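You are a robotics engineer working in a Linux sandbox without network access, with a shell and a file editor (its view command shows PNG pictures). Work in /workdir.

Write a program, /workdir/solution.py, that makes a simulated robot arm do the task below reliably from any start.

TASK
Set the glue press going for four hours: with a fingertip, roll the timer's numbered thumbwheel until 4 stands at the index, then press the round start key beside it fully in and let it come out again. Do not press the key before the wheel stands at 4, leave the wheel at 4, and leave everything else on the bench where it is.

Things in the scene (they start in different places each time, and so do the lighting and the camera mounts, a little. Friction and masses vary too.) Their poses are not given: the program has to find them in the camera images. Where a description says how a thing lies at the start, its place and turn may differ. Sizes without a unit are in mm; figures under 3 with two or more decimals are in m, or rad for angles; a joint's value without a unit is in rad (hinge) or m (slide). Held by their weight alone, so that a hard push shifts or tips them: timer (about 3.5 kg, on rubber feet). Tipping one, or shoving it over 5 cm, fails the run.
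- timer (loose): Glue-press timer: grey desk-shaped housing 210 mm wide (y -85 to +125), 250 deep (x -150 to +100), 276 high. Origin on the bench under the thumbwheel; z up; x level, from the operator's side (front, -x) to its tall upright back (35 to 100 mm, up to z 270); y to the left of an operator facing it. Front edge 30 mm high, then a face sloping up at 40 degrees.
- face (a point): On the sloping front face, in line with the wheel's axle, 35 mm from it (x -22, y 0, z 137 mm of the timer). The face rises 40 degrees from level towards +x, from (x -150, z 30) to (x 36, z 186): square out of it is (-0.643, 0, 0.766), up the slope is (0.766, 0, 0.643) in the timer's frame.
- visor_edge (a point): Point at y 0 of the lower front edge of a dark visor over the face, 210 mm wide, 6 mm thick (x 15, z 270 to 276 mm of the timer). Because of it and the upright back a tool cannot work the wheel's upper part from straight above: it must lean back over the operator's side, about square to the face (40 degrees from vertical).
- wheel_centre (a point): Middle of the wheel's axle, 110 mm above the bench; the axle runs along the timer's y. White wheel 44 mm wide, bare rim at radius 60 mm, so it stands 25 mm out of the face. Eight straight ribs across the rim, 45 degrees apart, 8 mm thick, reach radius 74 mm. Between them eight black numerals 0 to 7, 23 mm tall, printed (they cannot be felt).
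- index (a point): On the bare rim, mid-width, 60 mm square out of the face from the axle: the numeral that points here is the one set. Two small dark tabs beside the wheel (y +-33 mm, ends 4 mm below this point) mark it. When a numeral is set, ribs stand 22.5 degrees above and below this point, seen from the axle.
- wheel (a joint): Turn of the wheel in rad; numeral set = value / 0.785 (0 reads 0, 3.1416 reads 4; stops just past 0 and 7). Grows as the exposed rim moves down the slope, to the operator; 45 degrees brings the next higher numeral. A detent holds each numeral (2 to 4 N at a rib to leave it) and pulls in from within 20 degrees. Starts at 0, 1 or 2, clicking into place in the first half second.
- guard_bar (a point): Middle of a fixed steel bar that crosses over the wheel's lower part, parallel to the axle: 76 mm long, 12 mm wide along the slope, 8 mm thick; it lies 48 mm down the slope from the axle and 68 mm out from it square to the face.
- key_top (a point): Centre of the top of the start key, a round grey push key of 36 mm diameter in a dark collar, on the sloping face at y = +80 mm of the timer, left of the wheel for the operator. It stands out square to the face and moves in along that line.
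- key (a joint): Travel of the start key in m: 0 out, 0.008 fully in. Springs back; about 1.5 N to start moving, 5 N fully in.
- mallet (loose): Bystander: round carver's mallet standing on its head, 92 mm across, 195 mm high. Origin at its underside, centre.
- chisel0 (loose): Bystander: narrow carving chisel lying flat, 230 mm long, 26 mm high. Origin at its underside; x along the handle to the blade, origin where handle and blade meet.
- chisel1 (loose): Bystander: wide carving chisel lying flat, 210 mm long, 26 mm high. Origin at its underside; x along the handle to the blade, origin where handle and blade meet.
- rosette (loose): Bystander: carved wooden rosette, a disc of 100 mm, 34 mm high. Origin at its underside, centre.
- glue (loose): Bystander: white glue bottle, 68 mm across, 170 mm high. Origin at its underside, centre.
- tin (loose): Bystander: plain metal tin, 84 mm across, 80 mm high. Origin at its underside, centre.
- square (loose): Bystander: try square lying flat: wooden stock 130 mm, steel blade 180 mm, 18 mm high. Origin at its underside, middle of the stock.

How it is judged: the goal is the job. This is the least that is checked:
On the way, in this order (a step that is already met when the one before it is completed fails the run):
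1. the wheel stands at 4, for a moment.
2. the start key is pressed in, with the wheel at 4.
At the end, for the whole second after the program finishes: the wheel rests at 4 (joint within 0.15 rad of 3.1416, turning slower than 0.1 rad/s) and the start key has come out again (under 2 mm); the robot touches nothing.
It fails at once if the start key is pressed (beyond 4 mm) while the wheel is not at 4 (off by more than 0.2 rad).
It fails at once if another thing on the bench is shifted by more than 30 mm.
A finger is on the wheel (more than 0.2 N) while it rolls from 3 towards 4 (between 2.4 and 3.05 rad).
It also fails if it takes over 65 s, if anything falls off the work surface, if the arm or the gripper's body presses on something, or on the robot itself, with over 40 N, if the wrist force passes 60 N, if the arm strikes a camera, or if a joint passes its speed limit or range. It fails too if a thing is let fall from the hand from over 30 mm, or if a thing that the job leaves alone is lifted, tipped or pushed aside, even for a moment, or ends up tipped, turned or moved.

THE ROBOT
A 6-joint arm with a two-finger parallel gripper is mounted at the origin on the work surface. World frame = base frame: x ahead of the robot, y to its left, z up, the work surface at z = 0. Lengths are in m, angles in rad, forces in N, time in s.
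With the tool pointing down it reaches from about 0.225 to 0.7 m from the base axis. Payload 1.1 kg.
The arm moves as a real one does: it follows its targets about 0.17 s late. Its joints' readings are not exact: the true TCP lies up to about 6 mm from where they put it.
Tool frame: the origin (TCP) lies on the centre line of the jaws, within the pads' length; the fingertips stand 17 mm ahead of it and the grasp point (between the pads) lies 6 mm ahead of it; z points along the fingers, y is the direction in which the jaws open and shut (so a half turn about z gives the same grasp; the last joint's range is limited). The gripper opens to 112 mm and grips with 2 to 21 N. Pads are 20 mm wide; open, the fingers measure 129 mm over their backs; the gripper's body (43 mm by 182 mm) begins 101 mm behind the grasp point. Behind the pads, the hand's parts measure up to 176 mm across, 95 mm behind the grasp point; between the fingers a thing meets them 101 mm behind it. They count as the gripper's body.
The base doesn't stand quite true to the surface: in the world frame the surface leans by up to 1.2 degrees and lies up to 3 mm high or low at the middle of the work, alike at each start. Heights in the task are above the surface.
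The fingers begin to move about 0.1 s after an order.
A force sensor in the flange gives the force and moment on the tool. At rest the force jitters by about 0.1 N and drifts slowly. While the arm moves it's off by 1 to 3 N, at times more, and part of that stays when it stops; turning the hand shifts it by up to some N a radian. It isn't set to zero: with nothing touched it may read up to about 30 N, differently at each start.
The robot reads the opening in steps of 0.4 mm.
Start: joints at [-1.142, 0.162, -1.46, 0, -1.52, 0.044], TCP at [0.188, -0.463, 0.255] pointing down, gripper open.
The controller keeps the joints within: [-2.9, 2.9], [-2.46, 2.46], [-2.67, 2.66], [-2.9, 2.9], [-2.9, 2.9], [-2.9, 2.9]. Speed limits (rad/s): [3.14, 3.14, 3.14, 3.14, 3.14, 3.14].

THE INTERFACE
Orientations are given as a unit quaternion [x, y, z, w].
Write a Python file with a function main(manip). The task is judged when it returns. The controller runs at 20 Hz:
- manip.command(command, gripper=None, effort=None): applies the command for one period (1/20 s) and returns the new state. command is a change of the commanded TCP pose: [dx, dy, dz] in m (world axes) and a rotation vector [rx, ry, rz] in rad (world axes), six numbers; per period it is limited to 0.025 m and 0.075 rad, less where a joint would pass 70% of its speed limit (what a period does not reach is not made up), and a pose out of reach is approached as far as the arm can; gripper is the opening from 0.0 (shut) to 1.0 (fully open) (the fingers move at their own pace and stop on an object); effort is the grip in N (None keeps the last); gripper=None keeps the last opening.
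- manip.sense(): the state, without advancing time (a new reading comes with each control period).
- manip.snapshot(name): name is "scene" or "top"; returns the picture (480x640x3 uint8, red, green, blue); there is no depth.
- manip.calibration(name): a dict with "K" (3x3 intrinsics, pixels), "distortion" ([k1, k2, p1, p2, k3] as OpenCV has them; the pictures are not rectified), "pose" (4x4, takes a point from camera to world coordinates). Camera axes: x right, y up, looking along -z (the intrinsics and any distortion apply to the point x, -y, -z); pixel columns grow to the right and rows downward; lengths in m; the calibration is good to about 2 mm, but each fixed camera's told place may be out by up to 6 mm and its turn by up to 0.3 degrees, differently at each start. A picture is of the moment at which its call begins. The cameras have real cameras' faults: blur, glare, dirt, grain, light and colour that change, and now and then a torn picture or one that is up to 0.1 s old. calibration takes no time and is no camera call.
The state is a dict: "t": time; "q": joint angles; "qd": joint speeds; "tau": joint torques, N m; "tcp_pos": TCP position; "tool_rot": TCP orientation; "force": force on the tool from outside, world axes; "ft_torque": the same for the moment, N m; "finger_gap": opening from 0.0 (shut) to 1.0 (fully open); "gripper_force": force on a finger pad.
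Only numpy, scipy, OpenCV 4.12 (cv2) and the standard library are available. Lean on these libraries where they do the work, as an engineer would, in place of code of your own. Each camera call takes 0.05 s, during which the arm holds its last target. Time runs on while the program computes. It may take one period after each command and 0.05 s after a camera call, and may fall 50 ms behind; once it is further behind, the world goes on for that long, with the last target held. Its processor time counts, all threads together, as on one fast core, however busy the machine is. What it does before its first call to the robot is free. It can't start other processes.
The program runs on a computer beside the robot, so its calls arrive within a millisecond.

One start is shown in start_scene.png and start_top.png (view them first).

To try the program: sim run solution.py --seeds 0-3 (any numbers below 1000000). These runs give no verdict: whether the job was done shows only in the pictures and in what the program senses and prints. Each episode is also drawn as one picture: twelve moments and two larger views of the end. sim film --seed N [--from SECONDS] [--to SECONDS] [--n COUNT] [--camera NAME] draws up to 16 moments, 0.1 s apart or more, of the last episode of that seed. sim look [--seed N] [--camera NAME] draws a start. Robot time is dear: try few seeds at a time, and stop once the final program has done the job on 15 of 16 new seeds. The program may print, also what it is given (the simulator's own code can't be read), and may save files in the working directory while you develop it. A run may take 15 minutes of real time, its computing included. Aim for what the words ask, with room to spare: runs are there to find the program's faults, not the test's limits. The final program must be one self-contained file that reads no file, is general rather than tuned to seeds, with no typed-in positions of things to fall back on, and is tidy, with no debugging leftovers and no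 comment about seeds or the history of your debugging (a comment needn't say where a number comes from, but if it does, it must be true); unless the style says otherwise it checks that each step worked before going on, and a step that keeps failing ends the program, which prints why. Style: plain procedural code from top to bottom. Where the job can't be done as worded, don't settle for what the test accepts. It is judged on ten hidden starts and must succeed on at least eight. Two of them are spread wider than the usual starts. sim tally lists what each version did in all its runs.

View /workdir/start_scene.png

View /workdir/start_top.png

```bash
cd /workdir; ls -la; sim --help; sim run --help; sim look --help; sim film --help; nproc; python3 -c "import numpy,scipy,cv2;print(cv2.__version__)"
```

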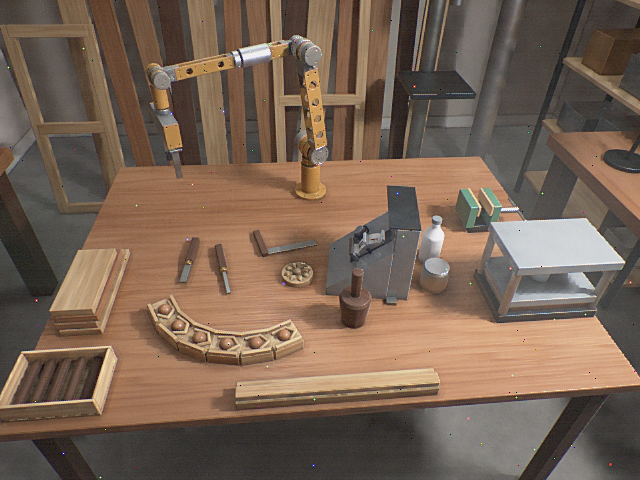

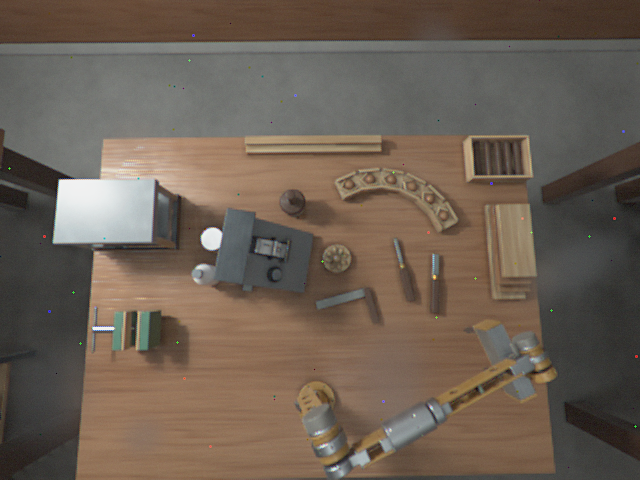

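```text
total 964
drwxr-xr-x  3 agent agent   4096 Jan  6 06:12 .
drwxr-xr-x 23 root  root    4096 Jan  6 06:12 ..
drwxr-xr-x  2 agent agent   4096 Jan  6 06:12 pics
-rw-r--r--  1 agent agent 520206 Jan  1  1970 start_scene.png
-rw-r--r--  1 agent agent 449128 Jan  1  1970 start_top.png
usage: sim [-h] {run,look,film,tally} ...

positional arguments:
  {run,look,film,tally}

options:
  -h, --help            show this help message and exit
usage: sim run [-h] [--seeds SEEDS] [--film] program

positional arguments:
  program

options:
  -h, --help     show this help message and exit
  --seeds SEEDS
  --film
usage: sim look [-h] [--seed SEED] [--camera CAMERA]

options:
  -h, --help       show this help message and exit
  --seed SEED
  --camera CAMERA
usage: sim film [-h] [--seed SEED] [--from START] [--to STOP] [--n N]
                [--camera CAMERA]

options:
  -h, --help       show this help message and exit
  --seed SEED
  --from START
  --to STOP
  --n N
  --camera CAMERA
4
4.12.0
```

```bash
cd /workdir; cat > grab.py <<'E'
import numpy as np, cv2, pickle, time
def main(manip):
    s=manip.sense(); print(s)
    cal={n:manip.calibration(n) for n in ('scene','top')}
    for i in range(12): manip.command([0]*6)
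    ims={n:[manip.snapshot(n) for _ in range(8)] for n in cal}
    print(cal)
    pickle.dump((cal,ims,s),open('data/g_%d.pkl'%int(time.time()*1000),'wb'))
E
mkdir -p data; sim run grab.py --seeds 0-1; ls data pics
python3 -c "
import cv2,numpy as np
a=cv2.imread('start_scene.png')[170:330,300:460];b=cv2.imread('start_top.png')[180:310,195:325]
cv2.imwrite('z.png',np.hstack([cv2.resize(a,(800,800),interpolation=cv2.INTER_CUBIC),cv2.resize(b,(800,800),interpolation=cv2.INTER_CUBIC)]))"
```

View /workdir/z.png

```text
seed 0: ran (2.7 s)
  peaks (forces smoothed over 0.04 s; joint_speed as a share of its limit): {'wrist_N': 0.19, 'joint_speed': 0.0}
  printed:
    {'t': 0.0, 'q': array([-1.13947855,  0.16150319, -1.46652883,  0.00279412, -1.51723679,
            0.04205211]), 'qd': array([ 0.00861639, -0.00056496, -0.00084029,  0.00299953, -0.00097092,
            0.00087707]), 'tau': array([ -0.18813367, -11.85497863,   7.72710303,  -0.49205143,
            -0.02651374,   0.02553814]), 'tcp_pos': array([ 0.18914845, -0.46146354,  0.25246072]), 'tool_rot': array([ 0.83046934, -0.55705956, -0.00084067, -0.00214886]), 'force': array([ 2.66767287,  4.31809855, -7.18119733]), 'ft_torque': array([ 0.13814734, -0.02093649,  0.04014892]), 'gripper_force': 0.0, 'finger_gap': 1.0010752688172042}
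    {'scene': {'K': array([[460.74666667,   0.        , 322.04      ],
           [  0.        , 460.88666667, 240.05333333],
           [  0.        ,   0.        ,   1.        ]]), 'distortion': array([0., 0., 0., 0., 0.]), 'pose': array([[ 0.12695424, -0.66124857,  0.7393463 ,  1.50256059],
           [ 0.99185101,  0.07659788, -0.10180542, -0.13836617],
           [ 0.01068633,  0.746246  ,  0.66558448,  1.05567222],
           [ 0.        ,  0.        ,  0.        ,  1.        ]])}, 'top': {'K': array([[366.35,   0.  , 321.98],
           [  0.  , 366.46, 233.03],
           [  0.  ,   0.  ,   1.  ]]), 'distortion': array([-0.0326 ,  0.03686, -0.00016, -0.00024, -0.01284]), 'pose': array([[-7.32753502e-03,  9.86098444e-01, -1.66000498e-01,
             3.41674697e-01],
           [-9.99972698e-01, -7.38423715e-03,  2.75602767e-04,
            -1.93472748e-02],
           [-9.54015580e-04,  1.65997985e-01,  9.86125630e-01,
             1.29909168e+00],
           [ 0.00000000e+00,  0.00000000e+00,  0.00000000e+00,
             1.00000000e+00]])}}
seed 1: ran (2.7 s)
  peaks (forces smoothed over 0.04 s; joint_speed as a share of its limit): {'wrist_N': 0.19, 'joint_speed': 0.0}
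  printed:
    {'t': 0.0, 'q': array([-1.13947367,  0.16150767, -1.46653564,  0.00278925, -1.51723541,
            0.04206504]), 'qd': array([ 0.00804095, -0.00015931, -0.00071756,  0.00331122,  0.00063035,
            0.00160314]), 'tau': array([ -0.17430912, -11.93857561,   7.75865546,  -0.48258398,
             0.0439331 ,   0.05940451]), 'tcp_pos': array([ 0.18914875, -0.46146183,  0.25245568]), 'tool_rot': array([ 0.83046716, -0.55706279, -0.00084618, -0.00214936]), 'force': array([ 0.41948331, -4.69349558, -1.86733489]), 'ft_torque': array([0.0201033 , 0.01007784, 0.00357594]), 'gripper_force': 0.0, 'finger_gap': 1.0010752688172042}
    {'scene': {'K': array([[460.74666667,   0.        , 322.04      ],
           [  0.        , 460.88666667, 240.05333333],
           [  0.        ,   0.        ,   1.        ]]), 'distortion': array([0., 0., 0., 0., 0.]), 'pose': array([[ 0.15335771, -0.64451012,  0.74905815,  1.50605572],
           [ 0.98807812,  0.08963593, -0.12516803, -0.15967779],
           [ 0.01352954,  0.75932345,  0.65057271,  1.01729828],
           [ 0.        ,  0.        ,  0.        ,  1.        ]])}, 'top': {'K': array([[366.35,   0.  , 321.98],
           [  0.  , 366.46, 233.03],
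           [  0.  ,   0.  ,   1.  ]]), 'distortion': array([-0.0326 ,  0.03686, -0.00016, -0.00024, -0.01284]), 'pose': array([[-0.01984977,  0.98441951, -0.17471179,  0.32378629],
           [-0.9997789 , -0.02075659, -0.00336446, -0.00883039],
           [-0.00693846,  0.17460638,  0.98461387,  1.31985553],
           [ 0.        ,  0.        ,  0.        ,  1.        ]])}}
seed 0 drawn, picture: /workdir/pics/film_2_0.png
seed 1 drawn, picture: /workdir/pics/film_2_1.png
2 run
data:
g_1799215982840.pkl
g_1799215982951.pkl

pics:
film_2_0.png
film_2_1.png
```

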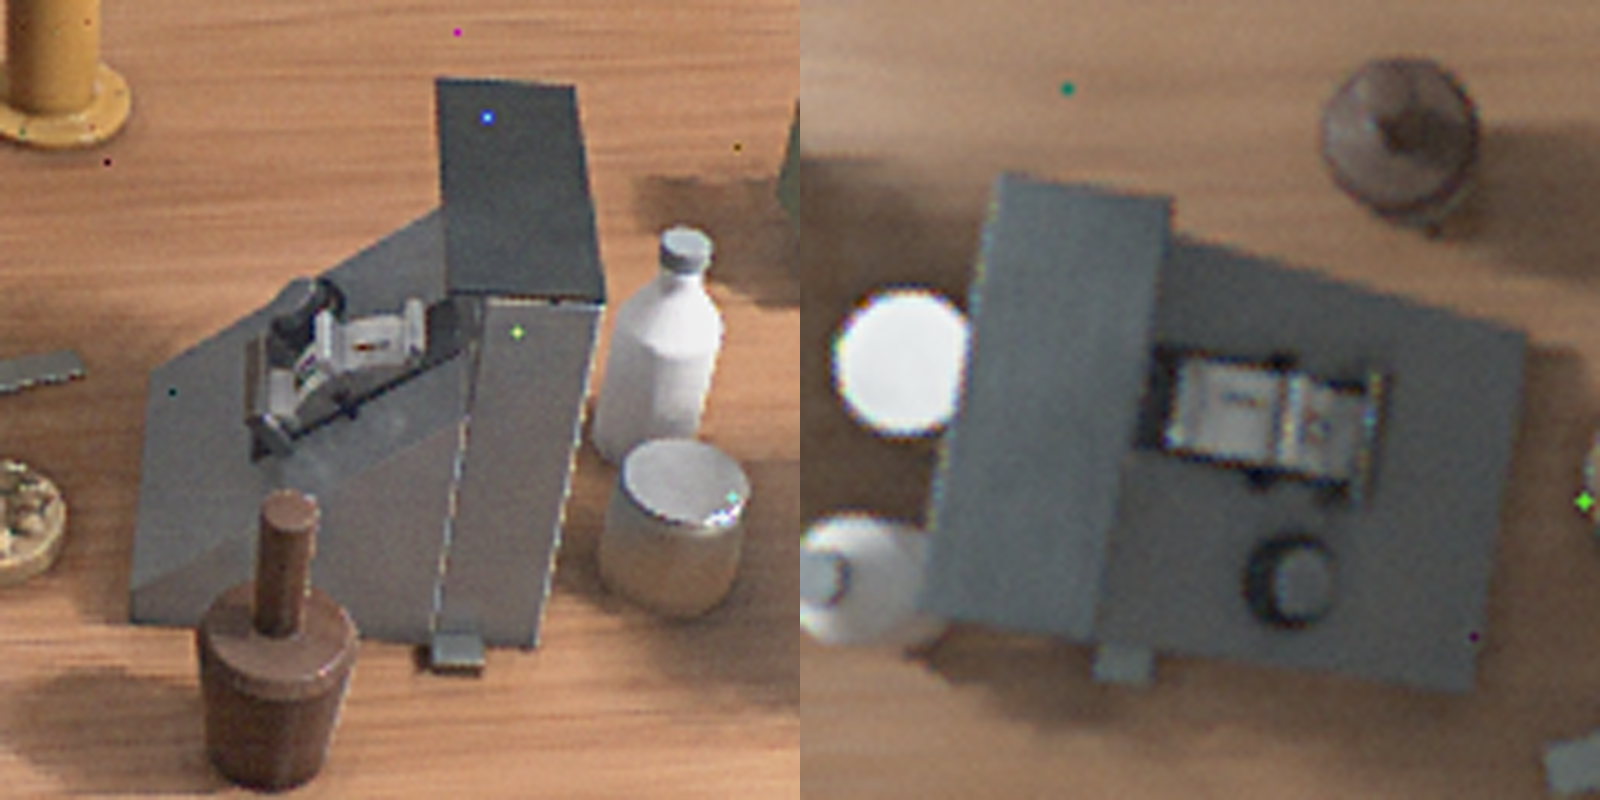

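```bash
cd /workdir; sed -i 's/; print(s)//; /print(cal)/d' grab.py; sim run grab.py --seeds 2-11 | grep -v peaks | head -12; ls data
cat > show.py <<'E'
import cv2,numpy as np,pickle,glob
F=sorted(glob.glob('data/g_*.pkl'))
for n in('top','scene'):
    T=[]
    for f in F:
        cal,ims,s=pickle.load(open(f,'rb'))
        T.append(np.median(ims[n],0).astype(np.uint8)[60:420,80:560,::-1])
    cv2.imwrite('all_%s.png'%n,np.vstack([np.hstack(T[i:i+4]) for i in range(0,12,4)]))
E
python3 show.py
```

View /workdir/all_top.png

View /workdir/all_scene.png

View /workdir/pics/film_2_0.png

```text
seed 2: ran (2.7 s)
seed 3: ran (2.7 s)
seed 4: ran (2.7 s)
seed 5: ran (2.7 s)
seed 6: ran (2.7 s)
seed 7: ran (2.7 s)
seed 8: ran (2.7 s)
seed 9: ran (2.76 s, 0.06 s of it while the program computed)
seed 10: ran (2.7 s)
seed 11: ran (2.7 s)
seed 2 drawn, picture: /workdir/pics/film_12_2.png
seed 3 drawn, picture: /workdir/pics/film_12_3.png
g_1799215982840.pkl
g_1799215982951.pkl
g_1799216034499.pkl
g_1799216034785.pkl
g_1799216034989.pkl
g_1799216036383.pkl
g_1799216048440.pkl
g_1799216050368.pkl
g_1799216050494.pkl
g_1799216051109.pkl
g_1799216058166.pkl
g_1799216059682.pkl
```

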